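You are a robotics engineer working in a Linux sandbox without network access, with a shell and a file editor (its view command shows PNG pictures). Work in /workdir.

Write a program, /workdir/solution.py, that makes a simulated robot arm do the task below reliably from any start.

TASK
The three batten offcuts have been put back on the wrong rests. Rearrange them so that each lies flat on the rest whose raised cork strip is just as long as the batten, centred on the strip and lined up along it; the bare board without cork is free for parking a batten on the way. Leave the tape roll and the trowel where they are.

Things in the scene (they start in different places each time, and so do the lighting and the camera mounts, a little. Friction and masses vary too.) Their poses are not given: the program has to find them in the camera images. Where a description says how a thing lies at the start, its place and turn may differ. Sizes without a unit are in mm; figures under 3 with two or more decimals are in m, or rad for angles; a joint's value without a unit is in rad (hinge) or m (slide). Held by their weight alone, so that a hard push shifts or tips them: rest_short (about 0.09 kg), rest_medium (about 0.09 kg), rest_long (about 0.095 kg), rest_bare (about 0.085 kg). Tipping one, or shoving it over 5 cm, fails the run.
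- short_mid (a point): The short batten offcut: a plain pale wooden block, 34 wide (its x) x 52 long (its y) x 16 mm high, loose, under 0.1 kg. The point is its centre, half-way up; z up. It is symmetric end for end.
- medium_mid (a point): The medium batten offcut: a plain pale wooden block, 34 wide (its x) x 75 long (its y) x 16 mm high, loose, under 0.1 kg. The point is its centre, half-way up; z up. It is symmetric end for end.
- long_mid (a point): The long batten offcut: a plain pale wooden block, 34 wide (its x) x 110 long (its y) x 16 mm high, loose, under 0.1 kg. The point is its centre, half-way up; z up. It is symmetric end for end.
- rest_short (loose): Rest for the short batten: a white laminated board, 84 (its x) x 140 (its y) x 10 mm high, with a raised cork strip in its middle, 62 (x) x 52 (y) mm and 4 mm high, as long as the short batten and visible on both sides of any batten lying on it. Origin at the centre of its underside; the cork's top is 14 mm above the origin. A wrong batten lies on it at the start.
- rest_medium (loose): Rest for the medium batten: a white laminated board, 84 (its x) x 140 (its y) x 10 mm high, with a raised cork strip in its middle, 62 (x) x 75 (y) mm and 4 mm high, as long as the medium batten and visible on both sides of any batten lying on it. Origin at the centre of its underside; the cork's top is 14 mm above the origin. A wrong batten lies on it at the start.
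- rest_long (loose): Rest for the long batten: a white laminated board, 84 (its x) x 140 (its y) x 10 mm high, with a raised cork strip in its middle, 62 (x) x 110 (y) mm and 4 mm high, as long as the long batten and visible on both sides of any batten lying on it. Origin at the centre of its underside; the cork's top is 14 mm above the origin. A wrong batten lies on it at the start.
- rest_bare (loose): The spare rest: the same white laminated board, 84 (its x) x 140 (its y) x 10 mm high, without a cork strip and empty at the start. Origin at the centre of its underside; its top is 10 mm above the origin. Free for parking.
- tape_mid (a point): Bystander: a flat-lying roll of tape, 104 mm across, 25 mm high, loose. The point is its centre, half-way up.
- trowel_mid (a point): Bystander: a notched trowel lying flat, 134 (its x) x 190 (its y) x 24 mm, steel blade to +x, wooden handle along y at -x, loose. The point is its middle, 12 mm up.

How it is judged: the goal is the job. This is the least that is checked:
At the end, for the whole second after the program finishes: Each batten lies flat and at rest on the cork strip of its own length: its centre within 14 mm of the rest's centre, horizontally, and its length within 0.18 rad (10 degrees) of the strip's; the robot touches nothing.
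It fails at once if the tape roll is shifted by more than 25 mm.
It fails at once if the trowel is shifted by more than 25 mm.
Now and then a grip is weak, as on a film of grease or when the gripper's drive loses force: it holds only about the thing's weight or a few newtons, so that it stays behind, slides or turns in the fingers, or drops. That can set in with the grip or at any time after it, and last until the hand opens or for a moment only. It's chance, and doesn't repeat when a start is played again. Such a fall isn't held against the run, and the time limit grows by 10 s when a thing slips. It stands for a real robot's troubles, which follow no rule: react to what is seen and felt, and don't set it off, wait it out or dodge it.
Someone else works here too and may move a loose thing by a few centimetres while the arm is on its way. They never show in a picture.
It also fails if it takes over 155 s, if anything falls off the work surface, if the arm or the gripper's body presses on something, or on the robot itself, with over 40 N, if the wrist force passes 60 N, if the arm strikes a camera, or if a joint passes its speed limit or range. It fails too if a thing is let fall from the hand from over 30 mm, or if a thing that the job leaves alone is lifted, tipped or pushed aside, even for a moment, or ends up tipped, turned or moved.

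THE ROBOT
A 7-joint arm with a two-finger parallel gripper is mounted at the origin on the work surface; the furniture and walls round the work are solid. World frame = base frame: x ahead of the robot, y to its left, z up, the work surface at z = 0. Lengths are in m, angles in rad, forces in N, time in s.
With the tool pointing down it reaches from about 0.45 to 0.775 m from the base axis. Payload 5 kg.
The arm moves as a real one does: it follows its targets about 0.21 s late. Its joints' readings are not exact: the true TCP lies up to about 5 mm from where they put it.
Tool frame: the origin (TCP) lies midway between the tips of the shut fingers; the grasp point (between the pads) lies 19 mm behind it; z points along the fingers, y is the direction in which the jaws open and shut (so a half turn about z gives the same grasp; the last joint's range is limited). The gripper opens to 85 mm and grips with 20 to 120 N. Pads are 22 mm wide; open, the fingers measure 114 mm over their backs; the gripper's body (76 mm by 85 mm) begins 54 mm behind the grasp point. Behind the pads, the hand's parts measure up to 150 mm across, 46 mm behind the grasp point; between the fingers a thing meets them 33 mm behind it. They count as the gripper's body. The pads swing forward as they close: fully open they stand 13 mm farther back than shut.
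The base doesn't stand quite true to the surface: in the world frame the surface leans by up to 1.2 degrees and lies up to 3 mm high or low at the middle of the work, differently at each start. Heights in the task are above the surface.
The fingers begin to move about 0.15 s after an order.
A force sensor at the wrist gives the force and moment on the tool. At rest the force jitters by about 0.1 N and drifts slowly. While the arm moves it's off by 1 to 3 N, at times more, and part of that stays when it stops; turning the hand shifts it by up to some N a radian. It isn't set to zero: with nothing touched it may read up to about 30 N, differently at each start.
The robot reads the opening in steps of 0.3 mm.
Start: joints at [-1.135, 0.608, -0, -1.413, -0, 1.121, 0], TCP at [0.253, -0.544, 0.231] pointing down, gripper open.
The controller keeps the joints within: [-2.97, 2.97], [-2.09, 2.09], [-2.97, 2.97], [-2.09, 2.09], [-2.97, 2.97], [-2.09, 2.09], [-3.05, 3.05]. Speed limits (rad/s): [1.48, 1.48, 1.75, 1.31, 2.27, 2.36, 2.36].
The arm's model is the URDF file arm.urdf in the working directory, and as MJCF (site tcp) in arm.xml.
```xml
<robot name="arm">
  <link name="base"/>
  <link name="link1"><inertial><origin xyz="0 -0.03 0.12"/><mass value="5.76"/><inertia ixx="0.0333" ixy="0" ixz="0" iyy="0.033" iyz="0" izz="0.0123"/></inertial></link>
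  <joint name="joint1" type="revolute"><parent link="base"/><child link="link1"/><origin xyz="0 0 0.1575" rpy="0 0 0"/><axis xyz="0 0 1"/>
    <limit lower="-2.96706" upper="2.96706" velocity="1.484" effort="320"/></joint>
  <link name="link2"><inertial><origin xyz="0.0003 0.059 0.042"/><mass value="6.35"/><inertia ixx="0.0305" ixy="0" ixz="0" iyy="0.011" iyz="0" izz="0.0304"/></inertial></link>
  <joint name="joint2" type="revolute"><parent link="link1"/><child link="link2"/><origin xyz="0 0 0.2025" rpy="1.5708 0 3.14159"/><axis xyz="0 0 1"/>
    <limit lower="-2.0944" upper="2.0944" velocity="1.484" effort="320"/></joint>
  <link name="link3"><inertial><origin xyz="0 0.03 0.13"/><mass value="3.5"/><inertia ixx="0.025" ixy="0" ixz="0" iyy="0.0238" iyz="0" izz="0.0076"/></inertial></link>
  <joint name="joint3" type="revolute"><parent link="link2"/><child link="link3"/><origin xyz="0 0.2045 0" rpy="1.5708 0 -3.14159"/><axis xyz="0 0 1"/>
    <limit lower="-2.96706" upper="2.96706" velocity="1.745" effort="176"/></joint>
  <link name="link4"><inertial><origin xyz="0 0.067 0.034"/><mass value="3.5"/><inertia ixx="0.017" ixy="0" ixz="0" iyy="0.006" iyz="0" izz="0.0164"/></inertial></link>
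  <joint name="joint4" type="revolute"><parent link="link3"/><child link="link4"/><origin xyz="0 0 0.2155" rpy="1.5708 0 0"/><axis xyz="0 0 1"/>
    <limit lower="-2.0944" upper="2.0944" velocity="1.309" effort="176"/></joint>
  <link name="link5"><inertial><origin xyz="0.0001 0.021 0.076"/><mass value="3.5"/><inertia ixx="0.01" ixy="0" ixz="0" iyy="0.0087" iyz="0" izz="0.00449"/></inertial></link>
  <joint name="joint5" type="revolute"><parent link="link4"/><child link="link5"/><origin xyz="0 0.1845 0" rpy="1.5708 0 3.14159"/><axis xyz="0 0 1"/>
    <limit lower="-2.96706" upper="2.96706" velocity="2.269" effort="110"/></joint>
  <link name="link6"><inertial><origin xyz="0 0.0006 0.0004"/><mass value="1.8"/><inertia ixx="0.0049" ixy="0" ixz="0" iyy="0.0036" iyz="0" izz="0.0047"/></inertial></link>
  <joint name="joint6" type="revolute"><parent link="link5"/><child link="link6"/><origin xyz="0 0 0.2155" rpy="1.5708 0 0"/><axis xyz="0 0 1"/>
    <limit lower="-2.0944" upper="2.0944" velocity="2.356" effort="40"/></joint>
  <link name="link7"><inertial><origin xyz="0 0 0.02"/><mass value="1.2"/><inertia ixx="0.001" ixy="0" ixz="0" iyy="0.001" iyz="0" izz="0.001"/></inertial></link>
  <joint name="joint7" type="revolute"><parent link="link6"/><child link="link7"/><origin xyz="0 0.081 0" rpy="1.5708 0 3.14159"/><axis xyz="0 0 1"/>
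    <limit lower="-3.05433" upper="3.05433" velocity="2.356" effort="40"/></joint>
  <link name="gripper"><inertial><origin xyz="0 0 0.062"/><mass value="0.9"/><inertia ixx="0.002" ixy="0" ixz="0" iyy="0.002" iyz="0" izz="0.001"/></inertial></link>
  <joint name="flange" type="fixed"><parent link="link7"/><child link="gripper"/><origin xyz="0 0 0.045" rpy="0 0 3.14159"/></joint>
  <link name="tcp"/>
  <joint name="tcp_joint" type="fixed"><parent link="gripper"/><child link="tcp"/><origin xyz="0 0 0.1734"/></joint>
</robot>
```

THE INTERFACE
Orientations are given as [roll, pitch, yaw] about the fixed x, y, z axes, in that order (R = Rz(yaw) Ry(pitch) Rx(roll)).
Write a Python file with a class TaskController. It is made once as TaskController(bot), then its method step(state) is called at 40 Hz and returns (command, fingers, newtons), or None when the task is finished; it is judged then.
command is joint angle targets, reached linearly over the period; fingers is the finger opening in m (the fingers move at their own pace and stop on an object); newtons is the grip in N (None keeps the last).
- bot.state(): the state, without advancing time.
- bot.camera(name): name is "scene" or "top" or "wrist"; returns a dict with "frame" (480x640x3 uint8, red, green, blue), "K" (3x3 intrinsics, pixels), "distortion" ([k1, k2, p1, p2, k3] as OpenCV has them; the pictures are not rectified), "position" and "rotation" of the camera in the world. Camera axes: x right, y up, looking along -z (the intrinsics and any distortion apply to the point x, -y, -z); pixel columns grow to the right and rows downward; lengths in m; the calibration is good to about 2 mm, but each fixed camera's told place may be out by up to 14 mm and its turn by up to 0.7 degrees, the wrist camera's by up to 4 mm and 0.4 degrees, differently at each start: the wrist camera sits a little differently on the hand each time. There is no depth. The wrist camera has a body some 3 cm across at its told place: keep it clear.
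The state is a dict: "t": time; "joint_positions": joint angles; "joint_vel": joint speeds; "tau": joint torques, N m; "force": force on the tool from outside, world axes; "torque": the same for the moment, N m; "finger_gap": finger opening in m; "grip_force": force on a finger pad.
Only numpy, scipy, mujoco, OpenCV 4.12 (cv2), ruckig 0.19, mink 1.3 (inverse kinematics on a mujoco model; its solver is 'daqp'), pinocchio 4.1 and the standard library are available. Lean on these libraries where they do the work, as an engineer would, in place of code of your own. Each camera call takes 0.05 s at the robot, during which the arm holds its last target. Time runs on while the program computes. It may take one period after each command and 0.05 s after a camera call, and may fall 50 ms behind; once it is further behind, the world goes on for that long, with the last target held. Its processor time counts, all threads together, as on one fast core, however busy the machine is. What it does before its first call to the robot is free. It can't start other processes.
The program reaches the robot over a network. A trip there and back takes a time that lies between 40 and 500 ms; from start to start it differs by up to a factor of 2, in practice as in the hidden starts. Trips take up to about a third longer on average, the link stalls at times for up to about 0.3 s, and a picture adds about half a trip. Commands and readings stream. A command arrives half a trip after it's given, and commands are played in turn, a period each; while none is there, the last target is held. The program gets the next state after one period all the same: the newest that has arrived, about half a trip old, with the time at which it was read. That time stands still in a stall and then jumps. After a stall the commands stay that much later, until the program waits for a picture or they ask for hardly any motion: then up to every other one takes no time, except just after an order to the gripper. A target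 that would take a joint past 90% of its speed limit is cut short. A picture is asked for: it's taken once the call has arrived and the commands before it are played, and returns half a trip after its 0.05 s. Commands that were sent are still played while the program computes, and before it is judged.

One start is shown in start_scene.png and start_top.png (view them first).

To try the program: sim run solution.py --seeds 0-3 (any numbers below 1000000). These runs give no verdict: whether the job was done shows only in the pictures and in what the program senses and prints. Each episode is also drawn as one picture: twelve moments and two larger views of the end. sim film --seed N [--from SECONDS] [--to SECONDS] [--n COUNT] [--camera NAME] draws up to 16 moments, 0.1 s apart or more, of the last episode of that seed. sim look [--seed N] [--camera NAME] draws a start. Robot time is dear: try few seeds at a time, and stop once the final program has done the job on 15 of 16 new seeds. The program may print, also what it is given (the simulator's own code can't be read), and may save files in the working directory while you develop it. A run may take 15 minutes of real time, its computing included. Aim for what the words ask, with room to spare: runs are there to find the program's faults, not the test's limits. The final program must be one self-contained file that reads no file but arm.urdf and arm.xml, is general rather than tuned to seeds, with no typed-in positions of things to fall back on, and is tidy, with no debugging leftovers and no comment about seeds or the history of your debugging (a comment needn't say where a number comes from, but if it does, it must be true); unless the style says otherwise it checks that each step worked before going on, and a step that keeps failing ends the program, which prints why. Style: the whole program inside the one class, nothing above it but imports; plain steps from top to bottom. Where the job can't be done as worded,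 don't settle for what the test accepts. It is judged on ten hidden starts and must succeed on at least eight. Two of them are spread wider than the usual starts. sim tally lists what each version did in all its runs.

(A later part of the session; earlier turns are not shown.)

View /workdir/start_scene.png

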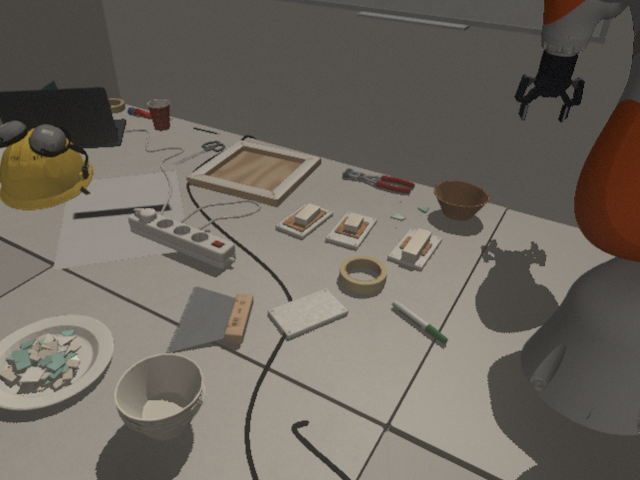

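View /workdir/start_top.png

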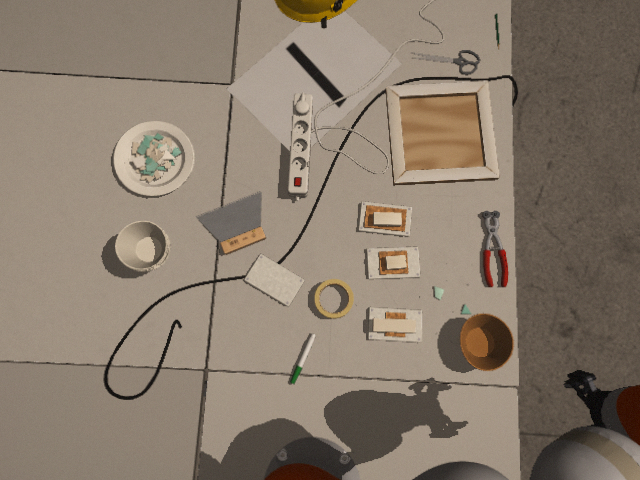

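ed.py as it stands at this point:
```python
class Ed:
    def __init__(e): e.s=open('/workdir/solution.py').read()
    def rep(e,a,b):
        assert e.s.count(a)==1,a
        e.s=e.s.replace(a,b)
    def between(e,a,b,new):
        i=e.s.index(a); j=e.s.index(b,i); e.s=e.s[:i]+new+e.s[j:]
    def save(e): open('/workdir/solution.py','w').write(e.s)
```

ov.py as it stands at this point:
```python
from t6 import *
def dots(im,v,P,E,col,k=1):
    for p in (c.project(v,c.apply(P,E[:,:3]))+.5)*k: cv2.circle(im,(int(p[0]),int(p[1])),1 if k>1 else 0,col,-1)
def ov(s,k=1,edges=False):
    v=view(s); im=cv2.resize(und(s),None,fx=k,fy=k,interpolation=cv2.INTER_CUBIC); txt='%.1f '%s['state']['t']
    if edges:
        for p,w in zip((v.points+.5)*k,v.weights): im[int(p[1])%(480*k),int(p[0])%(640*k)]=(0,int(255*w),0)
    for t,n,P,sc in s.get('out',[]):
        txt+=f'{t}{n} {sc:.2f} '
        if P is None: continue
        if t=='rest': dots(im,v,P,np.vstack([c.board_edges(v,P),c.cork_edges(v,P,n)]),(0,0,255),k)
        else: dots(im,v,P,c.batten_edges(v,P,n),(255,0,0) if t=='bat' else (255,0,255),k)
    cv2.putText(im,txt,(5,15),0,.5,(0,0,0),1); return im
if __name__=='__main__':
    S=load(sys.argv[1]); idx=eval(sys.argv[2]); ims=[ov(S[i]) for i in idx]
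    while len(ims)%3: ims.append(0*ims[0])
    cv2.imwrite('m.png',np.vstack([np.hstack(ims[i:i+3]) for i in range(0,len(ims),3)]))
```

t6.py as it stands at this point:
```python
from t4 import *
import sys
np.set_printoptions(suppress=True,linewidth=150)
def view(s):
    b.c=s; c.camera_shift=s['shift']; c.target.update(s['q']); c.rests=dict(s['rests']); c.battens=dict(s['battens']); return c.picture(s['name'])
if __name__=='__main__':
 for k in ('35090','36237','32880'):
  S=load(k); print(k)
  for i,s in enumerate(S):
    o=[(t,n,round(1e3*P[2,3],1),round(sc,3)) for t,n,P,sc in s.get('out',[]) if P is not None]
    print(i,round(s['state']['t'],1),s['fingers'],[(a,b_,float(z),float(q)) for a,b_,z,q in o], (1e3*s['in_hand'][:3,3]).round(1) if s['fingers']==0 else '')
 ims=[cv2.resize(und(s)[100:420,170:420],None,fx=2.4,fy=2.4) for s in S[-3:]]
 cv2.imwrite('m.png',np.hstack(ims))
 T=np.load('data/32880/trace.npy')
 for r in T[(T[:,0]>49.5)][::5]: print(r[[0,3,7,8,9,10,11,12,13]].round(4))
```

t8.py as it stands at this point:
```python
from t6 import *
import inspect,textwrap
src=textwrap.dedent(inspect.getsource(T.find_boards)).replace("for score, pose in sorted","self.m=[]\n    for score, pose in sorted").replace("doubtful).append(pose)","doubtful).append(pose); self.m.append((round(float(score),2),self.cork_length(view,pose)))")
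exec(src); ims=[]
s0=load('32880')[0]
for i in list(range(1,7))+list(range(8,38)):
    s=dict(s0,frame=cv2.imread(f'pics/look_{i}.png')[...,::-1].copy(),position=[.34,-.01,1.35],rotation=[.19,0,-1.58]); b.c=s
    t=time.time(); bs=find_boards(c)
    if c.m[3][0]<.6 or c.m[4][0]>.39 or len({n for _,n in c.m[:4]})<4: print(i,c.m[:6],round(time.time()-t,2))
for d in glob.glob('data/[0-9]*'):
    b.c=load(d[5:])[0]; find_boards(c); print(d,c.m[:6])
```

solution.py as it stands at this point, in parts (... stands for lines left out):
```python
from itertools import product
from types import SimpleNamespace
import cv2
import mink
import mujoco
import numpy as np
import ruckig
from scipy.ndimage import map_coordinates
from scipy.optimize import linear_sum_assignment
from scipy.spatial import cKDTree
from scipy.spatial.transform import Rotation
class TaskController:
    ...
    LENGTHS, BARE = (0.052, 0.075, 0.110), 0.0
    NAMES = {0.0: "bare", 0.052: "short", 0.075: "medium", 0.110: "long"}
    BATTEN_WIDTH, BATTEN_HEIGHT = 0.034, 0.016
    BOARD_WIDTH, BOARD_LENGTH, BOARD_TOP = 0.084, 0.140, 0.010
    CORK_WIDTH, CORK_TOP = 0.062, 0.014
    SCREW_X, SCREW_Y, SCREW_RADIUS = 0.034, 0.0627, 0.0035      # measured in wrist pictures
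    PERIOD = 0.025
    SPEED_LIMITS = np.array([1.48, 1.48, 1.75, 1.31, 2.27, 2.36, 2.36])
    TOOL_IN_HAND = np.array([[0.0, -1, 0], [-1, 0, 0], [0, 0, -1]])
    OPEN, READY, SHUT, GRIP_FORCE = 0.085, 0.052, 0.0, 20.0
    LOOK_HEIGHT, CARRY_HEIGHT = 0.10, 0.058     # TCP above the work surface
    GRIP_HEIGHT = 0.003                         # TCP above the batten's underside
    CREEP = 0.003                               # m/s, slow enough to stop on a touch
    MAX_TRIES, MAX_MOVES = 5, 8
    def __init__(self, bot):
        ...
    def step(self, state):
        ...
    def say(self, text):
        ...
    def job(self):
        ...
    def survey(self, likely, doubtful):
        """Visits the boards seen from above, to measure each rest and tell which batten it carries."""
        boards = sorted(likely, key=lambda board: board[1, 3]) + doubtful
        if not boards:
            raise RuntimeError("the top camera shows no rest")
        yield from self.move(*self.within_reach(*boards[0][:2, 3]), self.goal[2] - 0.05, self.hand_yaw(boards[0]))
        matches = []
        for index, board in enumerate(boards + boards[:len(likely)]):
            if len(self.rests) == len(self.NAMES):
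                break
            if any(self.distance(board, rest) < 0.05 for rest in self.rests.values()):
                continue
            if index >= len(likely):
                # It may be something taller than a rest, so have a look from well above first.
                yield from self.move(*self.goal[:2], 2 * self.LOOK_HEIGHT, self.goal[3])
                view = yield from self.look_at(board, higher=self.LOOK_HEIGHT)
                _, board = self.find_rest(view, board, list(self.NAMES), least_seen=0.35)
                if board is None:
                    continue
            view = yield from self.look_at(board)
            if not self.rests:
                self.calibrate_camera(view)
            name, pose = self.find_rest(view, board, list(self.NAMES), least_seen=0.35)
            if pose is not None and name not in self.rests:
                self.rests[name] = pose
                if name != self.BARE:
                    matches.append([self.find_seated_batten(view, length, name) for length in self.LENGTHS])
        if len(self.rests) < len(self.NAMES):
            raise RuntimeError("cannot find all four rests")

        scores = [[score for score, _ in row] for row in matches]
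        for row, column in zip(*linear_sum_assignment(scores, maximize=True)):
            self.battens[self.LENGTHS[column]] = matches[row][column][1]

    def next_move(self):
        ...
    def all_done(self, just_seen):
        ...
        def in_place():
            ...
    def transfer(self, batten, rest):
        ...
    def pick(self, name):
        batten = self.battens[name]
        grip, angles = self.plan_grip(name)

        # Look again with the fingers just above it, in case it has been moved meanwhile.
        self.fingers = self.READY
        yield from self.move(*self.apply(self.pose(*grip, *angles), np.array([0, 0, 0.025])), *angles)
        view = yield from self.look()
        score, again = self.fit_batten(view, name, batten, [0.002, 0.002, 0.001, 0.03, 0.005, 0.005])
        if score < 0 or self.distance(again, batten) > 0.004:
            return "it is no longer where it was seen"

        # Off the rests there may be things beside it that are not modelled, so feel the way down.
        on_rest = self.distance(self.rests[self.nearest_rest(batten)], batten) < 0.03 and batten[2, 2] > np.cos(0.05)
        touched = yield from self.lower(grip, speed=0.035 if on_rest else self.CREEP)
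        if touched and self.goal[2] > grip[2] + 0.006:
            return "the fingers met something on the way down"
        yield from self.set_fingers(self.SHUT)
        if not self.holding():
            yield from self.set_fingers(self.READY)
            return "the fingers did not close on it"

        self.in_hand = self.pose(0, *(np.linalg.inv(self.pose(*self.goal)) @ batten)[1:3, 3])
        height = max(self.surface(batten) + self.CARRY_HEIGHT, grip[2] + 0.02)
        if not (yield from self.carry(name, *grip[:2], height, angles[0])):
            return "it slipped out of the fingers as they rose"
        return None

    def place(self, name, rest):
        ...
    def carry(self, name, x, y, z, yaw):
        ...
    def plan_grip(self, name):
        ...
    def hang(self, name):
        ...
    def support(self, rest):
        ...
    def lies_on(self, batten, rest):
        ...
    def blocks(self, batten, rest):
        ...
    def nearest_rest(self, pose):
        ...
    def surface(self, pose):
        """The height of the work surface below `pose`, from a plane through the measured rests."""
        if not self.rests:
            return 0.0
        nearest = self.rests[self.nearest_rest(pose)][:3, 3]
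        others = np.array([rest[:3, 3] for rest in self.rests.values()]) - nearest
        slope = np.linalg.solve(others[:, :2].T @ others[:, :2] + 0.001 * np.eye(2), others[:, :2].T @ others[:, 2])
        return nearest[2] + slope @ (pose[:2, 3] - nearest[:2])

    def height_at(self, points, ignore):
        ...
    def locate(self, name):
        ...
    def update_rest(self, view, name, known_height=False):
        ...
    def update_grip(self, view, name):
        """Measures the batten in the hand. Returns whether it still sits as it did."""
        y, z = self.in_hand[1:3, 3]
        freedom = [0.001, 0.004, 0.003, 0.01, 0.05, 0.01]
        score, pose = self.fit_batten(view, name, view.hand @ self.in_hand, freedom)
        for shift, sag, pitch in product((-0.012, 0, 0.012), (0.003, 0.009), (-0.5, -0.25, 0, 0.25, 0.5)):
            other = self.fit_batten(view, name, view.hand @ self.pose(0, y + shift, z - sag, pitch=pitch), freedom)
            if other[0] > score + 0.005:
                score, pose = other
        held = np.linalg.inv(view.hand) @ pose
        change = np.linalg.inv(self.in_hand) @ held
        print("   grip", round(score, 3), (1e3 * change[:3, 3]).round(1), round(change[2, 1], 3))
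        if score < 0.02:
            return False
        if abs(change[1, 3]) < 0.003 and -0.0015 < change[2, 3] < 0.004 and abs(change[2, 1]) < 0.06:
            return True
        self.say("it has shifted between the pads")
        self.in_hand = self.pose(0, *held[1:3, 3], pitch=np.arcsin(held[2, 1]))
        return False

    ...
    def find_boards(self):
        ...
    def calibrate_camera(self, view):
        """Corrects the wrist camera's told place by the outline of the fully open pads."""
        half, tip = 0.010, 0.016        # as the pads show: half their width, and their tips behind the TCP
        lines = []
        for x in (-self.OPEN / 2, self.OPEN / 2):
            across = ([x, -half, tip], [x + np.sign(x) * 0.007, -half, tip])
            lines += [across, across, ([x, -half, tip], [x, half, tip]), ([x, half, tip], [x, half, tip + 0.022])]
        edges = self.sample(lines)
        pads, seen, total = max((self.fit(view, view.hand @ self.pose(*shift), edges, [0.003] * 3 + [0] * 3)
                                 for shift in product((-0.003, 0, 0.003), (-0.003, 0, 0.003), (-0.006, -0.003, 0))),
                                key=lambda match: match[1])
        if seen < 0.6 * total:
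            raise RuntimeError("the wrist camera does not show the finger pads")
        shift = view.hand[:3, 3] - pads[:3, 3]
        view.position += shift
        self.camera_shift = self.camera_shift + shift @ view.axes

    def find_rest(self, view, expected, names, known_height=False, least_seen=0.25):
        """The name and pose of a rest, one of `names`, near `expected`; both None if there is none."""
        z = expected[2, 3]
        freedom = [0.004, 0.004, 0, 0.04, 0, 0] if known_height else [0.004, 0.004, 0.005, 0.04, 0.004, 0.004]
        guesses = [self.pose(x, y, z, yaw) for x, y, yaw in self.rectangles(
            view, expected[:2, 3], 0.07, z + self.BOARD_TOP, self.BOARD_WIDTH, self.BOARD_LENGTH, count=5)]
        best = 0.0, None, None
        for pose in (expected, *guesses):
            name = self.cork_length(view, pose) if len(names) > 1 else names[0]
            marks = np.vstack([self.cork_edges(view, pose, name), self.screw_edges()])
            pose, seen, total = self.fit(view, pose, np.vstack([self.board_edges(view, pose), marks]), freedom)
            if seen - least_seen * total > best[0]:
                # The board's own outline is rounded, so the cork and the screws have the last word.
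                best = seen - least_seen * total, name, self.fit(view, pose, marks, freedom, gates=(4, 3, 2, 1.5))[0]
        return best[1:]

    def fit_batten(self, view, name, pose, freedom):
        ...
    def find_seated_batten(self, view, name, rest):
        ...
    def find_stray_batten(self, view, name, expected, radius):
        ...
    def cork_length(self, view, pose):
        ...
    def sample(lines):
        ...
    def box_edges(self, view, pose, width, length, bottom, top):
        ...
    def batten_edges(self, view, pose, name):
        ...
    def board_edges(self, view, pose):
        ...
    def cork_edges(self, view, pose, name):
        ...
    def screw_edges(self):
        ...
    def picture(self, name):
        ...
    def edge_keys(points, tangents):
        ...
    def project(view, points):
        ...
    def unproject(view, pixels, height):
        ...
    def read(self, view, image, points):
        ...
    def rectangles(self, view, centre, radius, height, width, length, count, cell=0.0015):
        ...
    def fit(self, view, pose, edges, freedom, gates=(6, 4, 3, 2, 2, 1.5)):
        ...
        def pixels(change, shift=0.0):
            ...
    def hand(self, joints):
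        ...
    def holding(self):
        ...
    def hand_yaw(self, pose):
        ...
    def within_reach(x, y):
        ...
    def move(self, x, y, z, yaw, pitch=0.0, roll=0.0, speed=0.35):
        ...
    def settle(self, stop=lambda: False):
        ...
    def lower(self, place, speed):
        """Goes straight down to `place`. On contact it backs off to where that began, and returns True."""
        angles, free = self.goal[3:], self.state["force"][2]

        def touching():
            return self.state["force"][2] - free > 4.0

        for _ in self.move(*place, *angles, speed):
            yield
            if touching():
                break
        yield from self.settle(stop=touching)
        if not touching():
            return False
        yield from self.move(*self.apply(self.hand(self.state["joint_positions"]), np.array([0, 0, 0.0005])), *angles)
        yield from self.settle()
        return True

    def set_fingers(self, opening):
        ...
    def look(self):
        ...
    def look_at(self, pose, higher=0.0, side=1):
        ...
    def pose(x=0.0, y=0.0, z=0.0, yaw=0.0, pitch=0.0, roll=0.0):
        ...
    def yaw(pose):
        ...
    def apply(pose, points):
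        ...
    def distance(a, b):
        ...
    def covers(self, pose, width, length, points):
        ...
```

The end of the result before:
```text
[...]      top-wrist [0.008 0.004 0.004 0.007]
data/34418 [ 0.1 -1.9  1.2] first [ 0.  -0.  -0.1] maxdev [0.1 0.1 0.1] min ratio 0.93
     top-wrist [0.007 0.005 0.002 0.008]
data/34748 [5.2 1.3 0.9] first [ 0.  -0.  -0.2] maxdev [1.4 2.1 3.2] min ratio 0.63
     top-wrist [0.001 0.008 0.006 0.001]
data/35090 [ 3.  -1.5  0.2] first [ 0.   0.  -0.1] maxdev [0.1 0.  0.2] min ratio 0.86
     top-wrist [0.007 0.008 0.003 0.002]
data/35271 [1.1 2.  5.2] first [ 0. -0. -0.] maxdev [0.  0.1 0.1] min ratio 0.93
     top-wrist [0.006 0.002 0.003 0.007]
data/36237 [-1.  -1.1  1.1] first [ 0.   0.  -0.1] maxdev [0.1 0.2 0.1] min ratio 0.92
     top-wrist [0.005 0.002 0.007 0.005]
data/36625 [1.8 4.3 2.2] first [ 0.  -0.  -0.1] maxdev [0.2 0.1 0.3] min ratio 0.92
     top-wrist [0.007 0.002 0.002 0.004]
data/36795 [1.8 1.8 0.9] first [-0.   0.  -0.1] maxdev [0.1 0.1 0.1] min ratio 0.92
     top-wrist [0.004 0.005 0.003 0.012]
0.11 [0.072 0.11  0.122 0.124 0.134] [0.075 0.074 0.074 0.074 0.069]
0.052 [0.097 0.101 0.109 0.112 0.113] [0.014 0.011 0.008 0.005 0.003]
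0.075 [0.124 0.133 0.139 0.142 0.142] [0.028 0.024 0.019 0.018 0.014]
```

```bash
cd /workdir; python3 - <<'E'
from ed import Ed
e=Ed()
e.rep('''        score, again = self.fit_batten(view, name, batten, [0.002, 0.002, 0.001, 0.03, 0.005, 0.005])
        if score < 0 or''','''        freedom = [0.002, 0.002, 0.001, 0.03, 0.005, 0.005]
        score, again = max((self.fit_batten(view, name, batten @ self.pose(y=y), freedom)
                            for y in (0, *np.arange(0.008, 0.05, 0.005), *-np.arange(0.008, 0.05, 0.005))),
                           key=lambda match: match[0])
        if score < 0.02 or''')
e.between('        """Corrects the wrist camera','        half, tip','''        """Corrects the wrist camera's told place by the outline of the open pads. False if they don't show well."""
''')
e.between('        pads, seen, total = max(','    def find_rest(','''        shifts = product(np.linspace(-0.005, 0.005, 5), (-0.003, 0, 0.003), (-0.005, -0.002, 0.001))
        pads, seen, total = max((self.fit(view, view.hand @ self.pose(*shift), edges, [0.003] * 3 + [0] * 3)
                                 for shift in shifts), key=lambda match: match[1])
        if seen < 0.75 * total:
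            return False
        shift = view.hand[:3, 3] - pads[:3, 3]
        view.position += shift
        self.camera_shift = shift @ view.axes
        return True

''')
e.rep('''            if not self.rests:
                self.calibrate_camera(view)
''','''            calibrated = calibrated or self.calibrate_camera(view)
            if not calibrated:
                continue
''')
e.rep("        matches = []\n        for index","        calibrated, matches = False, []\n        for index")
e.rep('''        boards = sorted(likely, key=lambda board: board[1, 3]) + doubtful
''','''        boards = sorted(likely, key=lambda board: board[1, 3]) + likely + doubtful
''')
e.rep("enumerate(boards + boards[:len(likely)])","enumerate(boards)")
e.rep("if index >= len(likely):","if index >= 2 * len(likely):")
e.rep('''"""Visits the boards seen from above, to measure each rest and tell which batten it carries."""''',
'''"""Visits the boards seen from above, to measure each rest and tell which batten it carries.

        A likely board that isn't confirmed gets a second visit; the doubtful ones come last.
        """''')
e.rep('''        """Goes straight down to `place`. On contact it backs off to where that began, and returns True."""
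        angles, free = self.goal[3:], self.state["force"][2]

        def touching():
            return self.state["force"][2] - free > 4.0
''','''        """Goes straight down to `place`. If it meets something or loses its batten, it stops and returns True."""
        angles, free = self.goal[3:], self.state["force"][2]

        def touching():
            return self.state["force"][2] - free > 4.0 or (self.fingers == self.SHUT and not self.holding())
''')
e.s=e.s.replace("touching","interrupted")
e.rep('''        print("   grip", round(score, 3), (1e3 * change[:3, 3]).round(1), round(change[2, 1], 3))\n''','')
e.rep('"it has shifted between the pads"','"it seems to have shifted between the pads"')
e.save()
E
cat solution.py devtail.py > dev.py; cat >> dev.py <<'E'
    def nudge(s, rest, dx, dy, a):
        R = s.rests[rest]; D = R @ s.pose(dx, dy, 0, a) @ np.linalg.inv(R)
        for n in s.battens:
            if s.blocks(n, rest) and n != getattr(s, 'held', None): s.battens[n] = D @ s.battens[n]
        s.rests[rest] = D @ R; s.say(f'TEST belief of {rest} off by {dx},{dy},{a}')
    def transfer(s, batten, rest):
        s.n = getattr(s, 'n', 0) + 1; g = (-1) ** int(1e5*s.shots[0]['position'][0]); s.held = None
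        if s.n == 1: s.nudge(rest, .03*g, -.03, .3)
        if s.n == 2: s.nudge(s.nearest_rest(s.battens[batten]), -.03*g, .035*g, -.3); s.nudge(rest, 0, .045*g, 0)
        if s.n == 3: s.nudge(rest, -.045*g, 0, -.25)
        return (yield from super().transfer(batten, rest))
    def pick(s, name):
        if s.n == 4: s.battens[name] = s.battens[name] @ s.pose(y=.028); s.say('TEST batten belief off along its length')
        return (yield from super().pick(name))
E
sim run dev.py --seeds 24,23,110 | grep -v drawn
```

```text
seed 24: ran (96.33 s, 5.07 s of it while the program computed)
  peaks (forces smoothed over 0.04 s; joint_speed as a share of its limit): {'wrist_N': 9.16, 'joint_speed': 0.58}
  printed:
    log 32274
     15.2 s  long batten to the bare rest
     15.2 s  TEST belief of 0.0 off by 0.03,-0.03,0.3
     24.7 s  it seems to have shifted between the pads
     26.4 s  it seems to have shifted between the pads
     29.7 s  short batten to the short rest
     29.7 s  TEST belief of 0.075 off by -0.03,0.035,-0.3
     29.7 s  TEST belief of 0.052 off by 0,0.045,0
     49.1 s  medium batten to the medium rest
     49.1 s  TEST belief of 0.075 off by -0.045,0,-0.25
     67.9 s  long batten to the long rest
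     70.1 s  TEST batten belief off along its length
     71.7 s  it is no longer where it was seen
     81.9 s  it seems to have shifted between the pads
     94.5 s  every batten lies centred on its own cork strip
    shift [ 1.3  4.3 -1.6]
      final medium [ 0.2 -1.  14. ] deg -0.1
      final long [ 1.9 -0.3 14. ] deg -0.4
      final short [-0.2 -0.6 14. ] deg -0.2
seed 23: ran (103.13 s, 4.81 s of it while the program computed)
  peaks (forces smoothed over 0.04 s; joint_speed as a share of its limit): {'wrist_N': 29.89, 'joint_speed': 0.6}
  printed:
    log 31727
     11.0 s  short batten to the bare rest
     11.0 s  TEST belief of 0.0 off by -0.03,-0.03,0.3
     30.2 s  medium batten to the medium rest
     30.2 s  TEST belief of 0.11 off by 0.03,-0.035,-0.3
     30.2 s  TEST belief of 0.075 off by 0,-0.045,0
     52.3 s  long batten to the long rest
     52.3 s  TEST belief of 0.11 off by 0.045,0,-0.25
     70.7 s  short batten to the short rest
     73.8 s  TEST batten belief off along its length
     75.6 s  it is no longer where it was seen
    101.1 s  every batten lies centred on its own cork strip
    shift [-2.1 -0.7  1.5]
      final short [-0.3 -0.5 14. ] deg -1.2
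      final long [-0.7  1.5 14. ] deg 0.1
      final medium [ 0.8 -0.5 14. ] deg -1.1
seed 110: ran (96.45 s, 4.69 s of it while the program computed)
  peaks (forces smoothed over 0.04 s; joint_speed as a share of its limit): {'wrist_N': 31.29, 'joint_speed': 0.59}
  printed:
    log 28962
     11.1 s  long batten to the bare rest
     11.1 s  TEST belief of 0.0 off by 0.03,-0.03,0.3
     28.0 s  short batten to the short rest
     28.0 s  TEST belief of 0.075 off by -0.03,0.035,-0.3
     28.0 s  TEST belief of 0.052 off by 0,0.045,0
     48.0 s  medium batten to the medium rest
     48.0 s  TEST belief of 0.075 off by -0.045,0,-0.25
     66.3 s  long batten to the long rest
     68.9 s  TEST batten belief off along its length
     70.7 s  it is no longer where it was seen
     94.6 s  every batten lies centred on its own cork strip
    shift [-1.7 -1.7 -0. ]
      final medium [ 0.6  0.9 14. ] deg 0.3
      final short [-0.4 -0.2 14. ] deg 0.0
      final long [-0.1 -0.1 14. ] deg -0.2
3 run
```

```bash
cd /workdir; cat > ev.py <<'E'
import numpy as np,sys
np.set_printoptions(suppress=True,linewidth=150)
for k in sys.argv[1:]:
    T=np.load(f'data/{k}/trace.npy'); F=T[:,8:11]-np.median(T[:,8:11],axis=0); n=np.linalg.norm(F,axis=1)
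    idx=np.nonzero(n>8)[0]; print(k)
    for g in np.split(idx,np.nonzero(np.diff(idx)>10)[0]+1):
        if len(g): i=g[n[g].argmax()]; print('  t',T[g[0],0],T[g[-1],0],F[i].round(1),'z',T[i,[3,7]].round(4),'gap',T[i,11:14].round(4))
E
python3 ev.py 31727 28962 32274; python3 - <<'E'
import numpy as np
np.set_printoptions(suppress=True,linewidth=150)
T=np.load('data/32274/trace.npy')
for r in T[(T[:,0]>20)&(T[:,0]<29)][::10]: print(r[[0,3,7,8,9,10,11,12,13]].round(4))
E
python3 ov.py 32274 'range(1,13)'
```

View /workdir/m.png

```text
31727
  t 18.2167 18.2167 [-2.8  0.5 14.1] z [0.0228 0.0228] gap [ 0.0334 22.3975  0.    ]
  t 28.0333 28.3333 [-5.3  3.6 29.9] z [0.0174 0.0177] gap [ 0.0334 24.2205  0.052 ]
  t 39.2167 39.2167 [-0.9 -0.2  9.5] z [0.0173 0.0174] gap [ 0.0334 22.363   0.    ]
  t 83.2583 83.2583 [-2.5  0.4 19.6] z [0.0181 0.0181] gap [ 0.0334 21.0583  0.    ]
28962
  t 36.3 36.625 [-1.8  1.   9.5] z [0.013 0.013] gap [ 0.0334 21.3389  0.    ]
  t 53.9417 53.9417 [-2.   1.  11.7] z [0.0202 0.0202] gap [ 0.0334 21.5219  0.    ]
  t 63.8667 64.2667 [-5.4  4.3 31.8] z [0.0145 0.0138] gap [ 0.0334 23.6261  0.    ]
  t 78.0583 78.0583 [-1.8 -0.   7.9] z [0.012 0.012] gap [ 0.0334 19.7234  0.    ]
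32274
  t 37.5417 37.5417 [-1.  -0.5 10.5] z [0.0197 0.0198] gap [ 0.0334 21.6398  0.    ]
  t 55.2167 55.2167 [-1.3  0.6 11.1] z [0.0137 0.0138] gap [ 0.0334 22.1174  0.    ]
  t 66.05 66.1167 [-1.7 -1.4  9.4] z [0.0206 0.0207] gap [ 0.0334 22.1112  0.052 ]
[20.0167  0.0389  0.0409 -1.0215 -1.2198  2.7891  0.0519  0.      0.052 ]
[20.25    0.0301  0.0407 -1.1102 -1.1883  3.0088  0.0519  0.      0.052 ]
[20.525   0.0214  0.0345 -0.6929 -1.0363  2.7459  0.0519  0.      0.052 ]
[20.7583  0.0159  0.0267 -0.7621 -1.1276  2.6541  0.0519  0.      0.052 ]
[21.025   0.0159  0.0182 -0.9615 -1.1588  2.5351  0.0519  0.      0.052 ]
[21.1167  0.0159  0.017  -1.0703 -0.9343  2.312   0.0519  0.      0.052 ]
[21.5     0.0159  0.016  -0.9654 -1.2026  2.3533  0.0519  0.      0.    ]
[21.7667  0.0159  0.0159 -1.0627 -1.0982  2.4528  0.0423  0.      0.    ]
[22.0083  0.0165  0.016  -1.1958 -0.877   5.4741  0.0334 21.1518  0.    ]
[22.2583  0.0426  0.016  -0.9544 -1.0291  3.8275  0.0334 21.0022  0.    ]
[22.5167  0.0569  0.0261 -0.8705 -1.2283  0.4899  0.0334 20.7161  0.    ]
[22.775   0.0569  0.0505 -0.7454 -0.662   2.3967  0.0334 20.7243  0.    ]
[23.0167  0.0569  0.0562 -1.0475 -0.6884  1.9709  0.0334 20.7211  0.    ]
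[23.2667  0.0572  0.0568 -0.8797 -0.9929  1.7556  0.0334 20.7205  0.    ]
[23.525   0.0578  0.057  -2.0714 -2.0999  1.2105  0.0334 20.7202  0.    ]
[23.775   0.0584  0.0575 -1.2908 -1.0526  1.8134  0.0334 20.7218  0.    ]
[24.0083  0.059   0.058  -0.5108 -1.2277  1.413   0.0334 20.7209  0.    ]
[24.2667  0.0591  0.0587  0.2924  0.186   1.167   0.0334 20.7207  0.    ]
[24.525   0.0591  0.059  -0.6964 -0.454   2.174   0.0334 20.7209  0.    ]
[25.1917  0.0589  0.0591 -0.8452 -1.0759  1.8927  0.0334 20.7212  0.    ]
[25.4333  0.0459  0.059  -0.6837 -1.0177  1.7368  0.0334 20.7206  0.    ]
[25.7     0.0312  0.0531 -0.9317 -0.8659  2.7106  0.0334 20.7212  0.    ]
[25.9333  0.0306  0.0388 -1.1003 -0.556   1.705   0.0334 20.7188  0.    ]
[26.2     0.0306  0.0315 -1.1701 -1.3109  1.9593  0.0334 20.7202  0.    ]
[26.9083  0.0306  0.0306 -0.7584 -1.0311  1.8448  0.0334 20.7222  0.    ]
[27.1583  0.0298  0.0306 -0.6559 -0.9779  1.7943  0.0334 20.7211  0.    ]
[27.4083  0.0291  0.0302 -0.7169 -1.0094  1.9984  0.0334 20.7204  0.    ]
[27.6667  0.0286  0.0294 -0.8158 -0.949   1.9799  0.0334 20.7219  0.052 ]
[27.9     0.0286  0.0288 -1.0832 -1.0058  2.1453  0.0334 20.721   0.052 ]
[28.15    0.0312  0.0286 -0.9164 -0.9247  2.7069  0.0519  0.      0.052 ]
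[28.4167  0.0505  0.0289 -1.086  -0.8221  2.3095  0.0519  0.      0.052 ]
[28.6583  0.0554  0.0403 -0.7702 -1.0106  2.5946  0.0519  0.      0.085 ]
[28.9167  0.0905  0.0509 -0.6199 -0.5122  1.8945  0.0616  0.      0.085 ]
```

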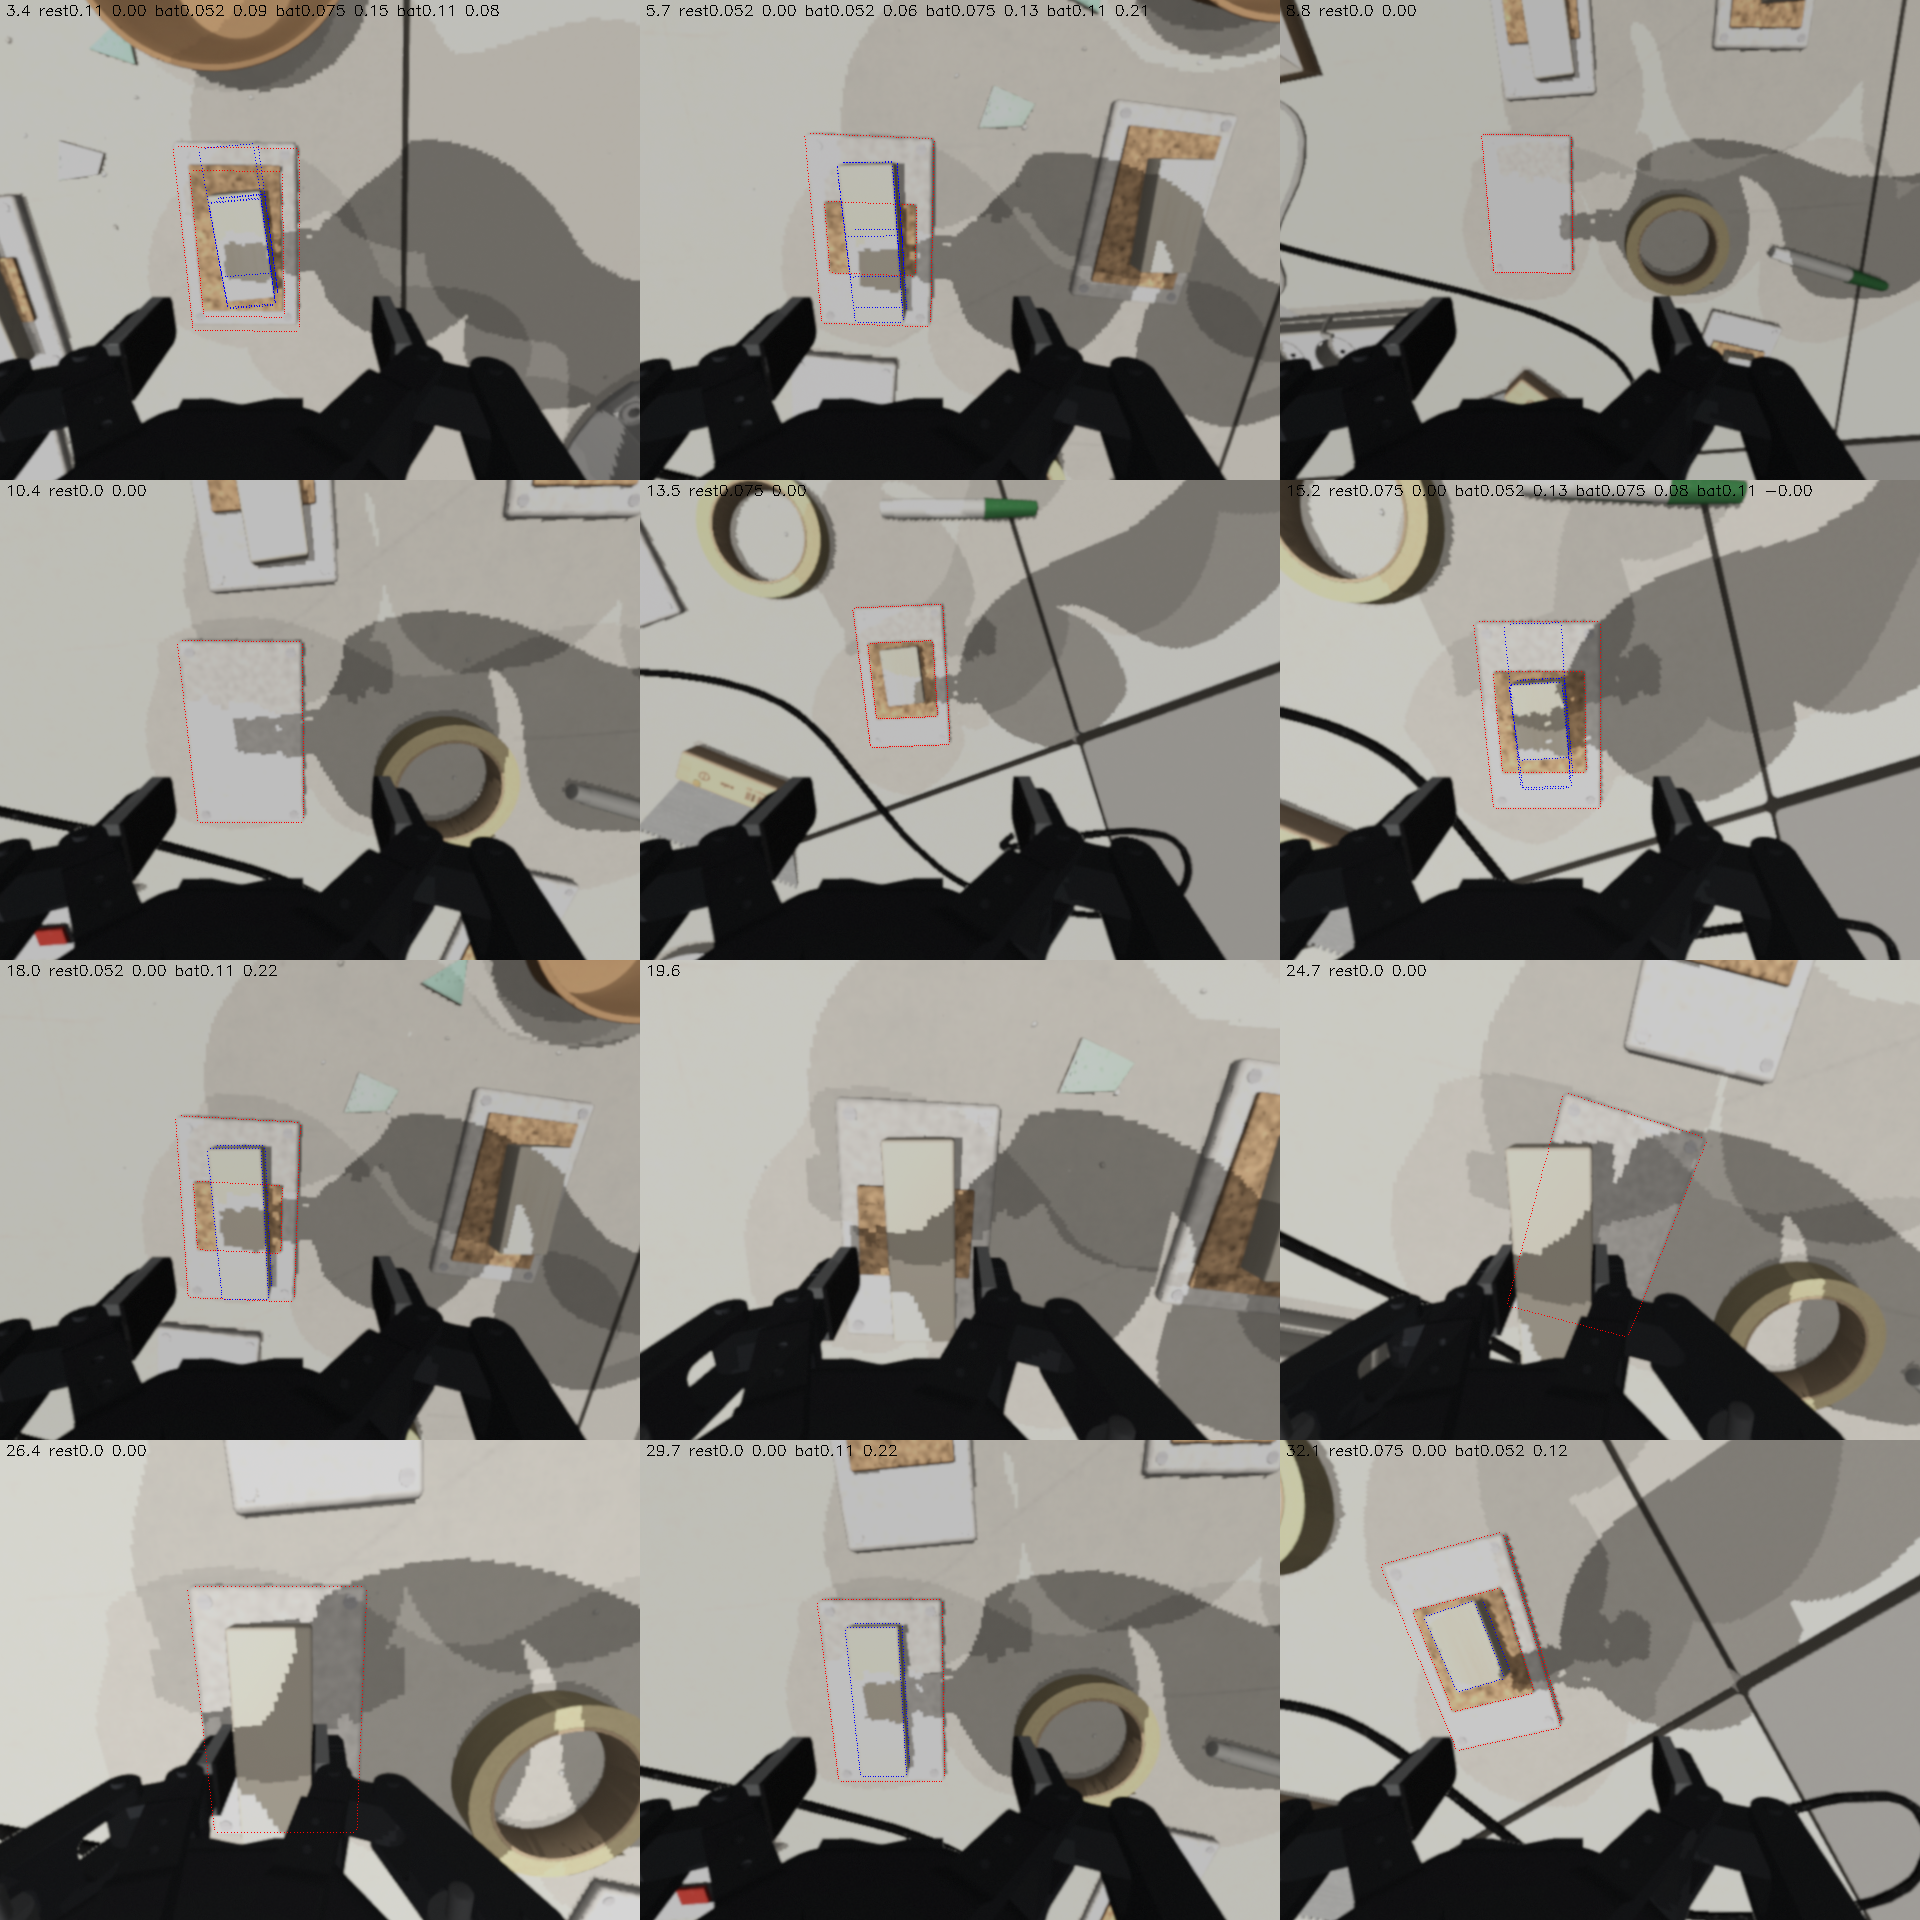

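```bash
cd /workdir; cat > t11.py <<'E'
from t6 import *
from solution import product
rows=[]
for d in sorted(glob.glob('data/[0-9]*')):
  S=load(d[5:])
  for i,s in enumerate(S):
    if s['fingers']==0 and 'q' in s and d[5:] not in('33784','33502','36795','32669'):
        v=view(s); j=i
        while S[j-1]['fingers']==0: j-=1
        H=S[j]['in_hand'].copy(); H[:3,:3]=np.eye(3); H[2,3]=-.003
        n=[o[1] for t in S[:i] for o in t.get('out',[]) if o[0]=='bat'][-1]
        tight=[0.001,0.001,0.0003,0.01,0.005,0.005]; fr=[0.001, 0.004, 0.003, 0.01, 0.05, 0.01]
        t0=[c.fit_batten(v,n,v.hand@c.pose(z=dz)@H,tight)[0] for dz in (0,.003,.006)]
        sc,P=max((c.fit_batten(v,n,v.hand@c.pose(0,H[1,3]+a,-.003-g,pitch=p),fr) for a,g,p in product((-.012,0,.012),(0,.006),(-.5,-.25,0,.25,.5))),key=lambda m:m[0])
        D=np.linalg.inv(v.hand@H)@P
        rows.append((int(d[5:]),i,n,t0[0],sc-t0[0],sc-t0[1],sc-t0[2],1e3*D[1,3],1e3*D[2,3],D[2,1]))
R=np.array(rows); print(len(R)); print(R[np.argsort(-R[:,4])][:22].round(3))
for n in c.LENGTHS: print(n,np.percentile(R[R[:,2]==n][:,4:7],[5,50,95],axis=0).round(3).T.tolist())
for k in ('31727','28962'):
    print(k,[(round(s['state']['t']),n,round(1e3*P[2,3],1)) for s in load(k) for t,n,P,sc in s.get('out',[]) if t=='rest' and s['fingers']>0 and P is not None])
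T=np.load('data/28962/trace.npy')
for r in T[(T[:,0]>57)&(T[:,0]<65)][::12]: print(r[[0,3,7,8,9,10,11,12,13]].round(4))
E
python3 t11.py | sed 's/np.float64//g'
```

```text
118
[[32880.       18.        0.11      0.059     0.069     0.127     0.146     0.158    -3.655     0.026]
 [29227.       23.        0.11      0.052     0.046     0.02      0.058    -3.286     1.099    -0.043]
 [32880.       17.        0.11      0.073     0.044     0.072     0.138     0.374    -4.614     0.03 ]
 [32851.       25.        0.11      0.089     0.038     0.052     0.122    -2.564     1.025    -0.   ]
 [32880.       13.        0.075     0.087     0.036     0.013     0.075     0.019     2.486     0.031]
 [32851.       24.        0.11      0.085     0.033     0.057     0.121    -2.245    -0.163     0.01 ]
 [29472.       23.        0.052     0.072     0.032     0.004     0.104    -1.5       2.811    -0.012]
 [32274.        9.        0.11      0.063     0.032     0.075     0.087     0.742    -2.937     0.029]
 [34748.       23.        0.075     0.098     0.03      0.001     0.042    -0.728     2.409     0.002]
 [32880.        7.        0.052     0.076     0.029     0.012     0.072     0.13      1.683     0.029]
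 [29227.       22.        0.11      0.054     0.029     0.004     0.037    -2.64      2.113     0.074]
 [32880.       12.        0.075     0.091     0.028     0.014     0.093     0.183     1.308     0.025]
 [35271.       23.        0.052     0.077     0.028     0.086     0.114     0.012    -2.818     0.022]
 [32880.        8.        0.052     0.086     0.028     0.01      0.084     0.109     1.657     0.023]
 [34748.       22.        0.075     0.097     0.028     0.003     0.064    -0.779     2.269     0.004]
 [35271.       22.        0.052     0.076     0.025     0.082     0.111    -0.104    -2.544     0.024]
 [29472.       22.        0.052     0.088     0.022     0.004     0.126    -1.265     2.318    -0.006]
 [33008.       23.        0.075     0.092     0.021     0.005     0.052    -0.095     1.881     0.008]
 [35271.       18.        0.11      0.088     0.02      0.059     0.122    -0.261    -2.689     0.004]
 [34748.       17.        0.052     0.09      0.019     0.002     0.125    -0.651     1.983     0.001]
 [32851.       18.        0.075     0.1       0.019     0.007     0.083     0.088     1.467     0.009]
 [35271.       13.        0.075     0.095     0.019     0.009     0.056    -0.183     1.519     0.013]]
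0.052 [[0.004, 0.01, 0.028], [0.004, 0.013, 0.033], [0.066, 0.084, 0.126]]
0.075 [[0.003, 0.011, 0.028], [0.003, 0.014, 0.033], [0.043, 0.073, 0.125]]
0.11 [[0.001, 0.005, 0.044], [0.008, 0.034, 0.072], [0.036, 0.084, 0.132]]
31727 [(3, 0.0, (3.8)), (6, 0.075, (5.7)), (9, 0.052, (3.6)), (11, 0.11, (0.3)), (14, 0.075, (5.8)), (30, 0.0, (5.0)), (33, 0.11, (0.6)), (35, 0.11, (0.3)), (52, 0.075, (5.8)), (55, 0.052, (3.8)), (71, 0.11, (0.5)), (74, 0.0, (4.3)), (78, 0.0, (4.8)), (79, 0.0, (5.1)), (96, 0.052, (4.1)), (98, 0.11, (0.5)), (101, 0.075, (5.8))]
28962 [(4, 0.11, (3.2)), (6, 0.075, (-4.1)), (9, 0.052, (1.8)), (11, 0.0, (-0.9)), (13, 0.052, (1.5)), (28, 0.0, (-1.0)), (31, 0.075, (-3.6)), (32, 0.075, (-4.0)), (48, 0.052, (1.7)), (50, 0.11, (3.2)), (66, 0.075, (-3.9)), (69, 0.0, (-1.2)), (73, 0.0, (-0.9)), (74, 0.0, (-1.0)), (90, 0.11, (3.1)), (92, 0.052, (1.5)), (95, 0.075, (-4.0))]
[57.0167  0.0536  0.0549 -4.9649 -1.4051 -0.7981  0.0334 20.0871  0.    ]
[57.325   0.0536  0.0538 -6.4663 -1.722  -1.648   0.0334 20.0858  0.    ]
[57.6083  0.0536  0.0536 -5.1958 -1.5059 -1.2597  0.0334 20.0862  0.    ]
[58.4333  0.0404  0.0536 -5.0459 -1.6996 -1.4345  0.0334 20.0866  0.    ]
[58.7417  0.0246  0.0464 -4.7632 -1.9757 -0.948   0.0334 20.0879  0.    ]
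[59.0083  0.0246  0.0295 -5.1039 -1.2081 -2.2635  0.0334 20.0856  0.    ]
[59.3167  0.0246  0.0249 -4.7467 -1.6523 -2.0924  0.0334 20.0869  0.    ]
[60.1     0.0239  0.0246 -4.7433 -1.4124 -1.5261  0.0334 20.0878  0.    ]
[60.425   0.023   0.0242 -4.8991 -1.6465 -1.534   0.0334 20.0865  0.    ]
[60.725   0.0221  0.0233 -4.9171 -1.5    -1.6549  0.0334 20.0881  0.    ]
[61.0167  0.0212  0.0225 -4.9187 -1.4498 -1.4036  0.0334 20.0876  0.    ]
[61.3167  0.0203  0.0216 -5.1183 -1.4677 -1.6898  0.0334 20.086   0.    ]
[61.625   0.0194  0.0206 -4.8469 -1.3397 -1.5181  0.0334 20.0869  0.    ]
[61.925   0.0185  0.0197 -4.8882 -1.1748 -1.7104  0.0334 20.0877  0.    ]
[62.2     0.0176  0.0189 -4.8296 -1.3699 -1.5371  0.0334 20.0868  0.    ]
[62.5     0.0167  0.018  -4.4741 -1.5053 -1.4496  0.0334 20.0871  0.    ]
[62.8167  0.0158  0.0171 -4.7437 -1.427  -1.4036  0.0334 20.0877  0.    ]
[63.1083  0.0149  0.0162 -4.85   -1.3693 -1.2911  0.0334 20.0876  0.    ]
[63.3833  0.014   0.0154 -4.6798 -1.4217 -1.2534  0.0334 20.0866  0.    ]
[63.7167  0.0134  0.0144 -4.8117 -1.5647 -1.0718  0.0334 20.0866  0.    ]
[64.0167  0.0145  0.0139 -9.3029  2.2795 25.8732  0.0334 23.1504  0.    ]
[64.3167  0.0145  0.0141 -5.5527 -0.8993  1.2595  0.0334 20.3476  0.052 ]
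[64.6167  0.0145  0.0144 -5.012  -1.4395 -0.7755  0.042   0.      0.052 ]
[64.9083  0.0356  0.0145 -4.9169 -1.4546 -0.8858  0.0519  0.      0.052 ]
```

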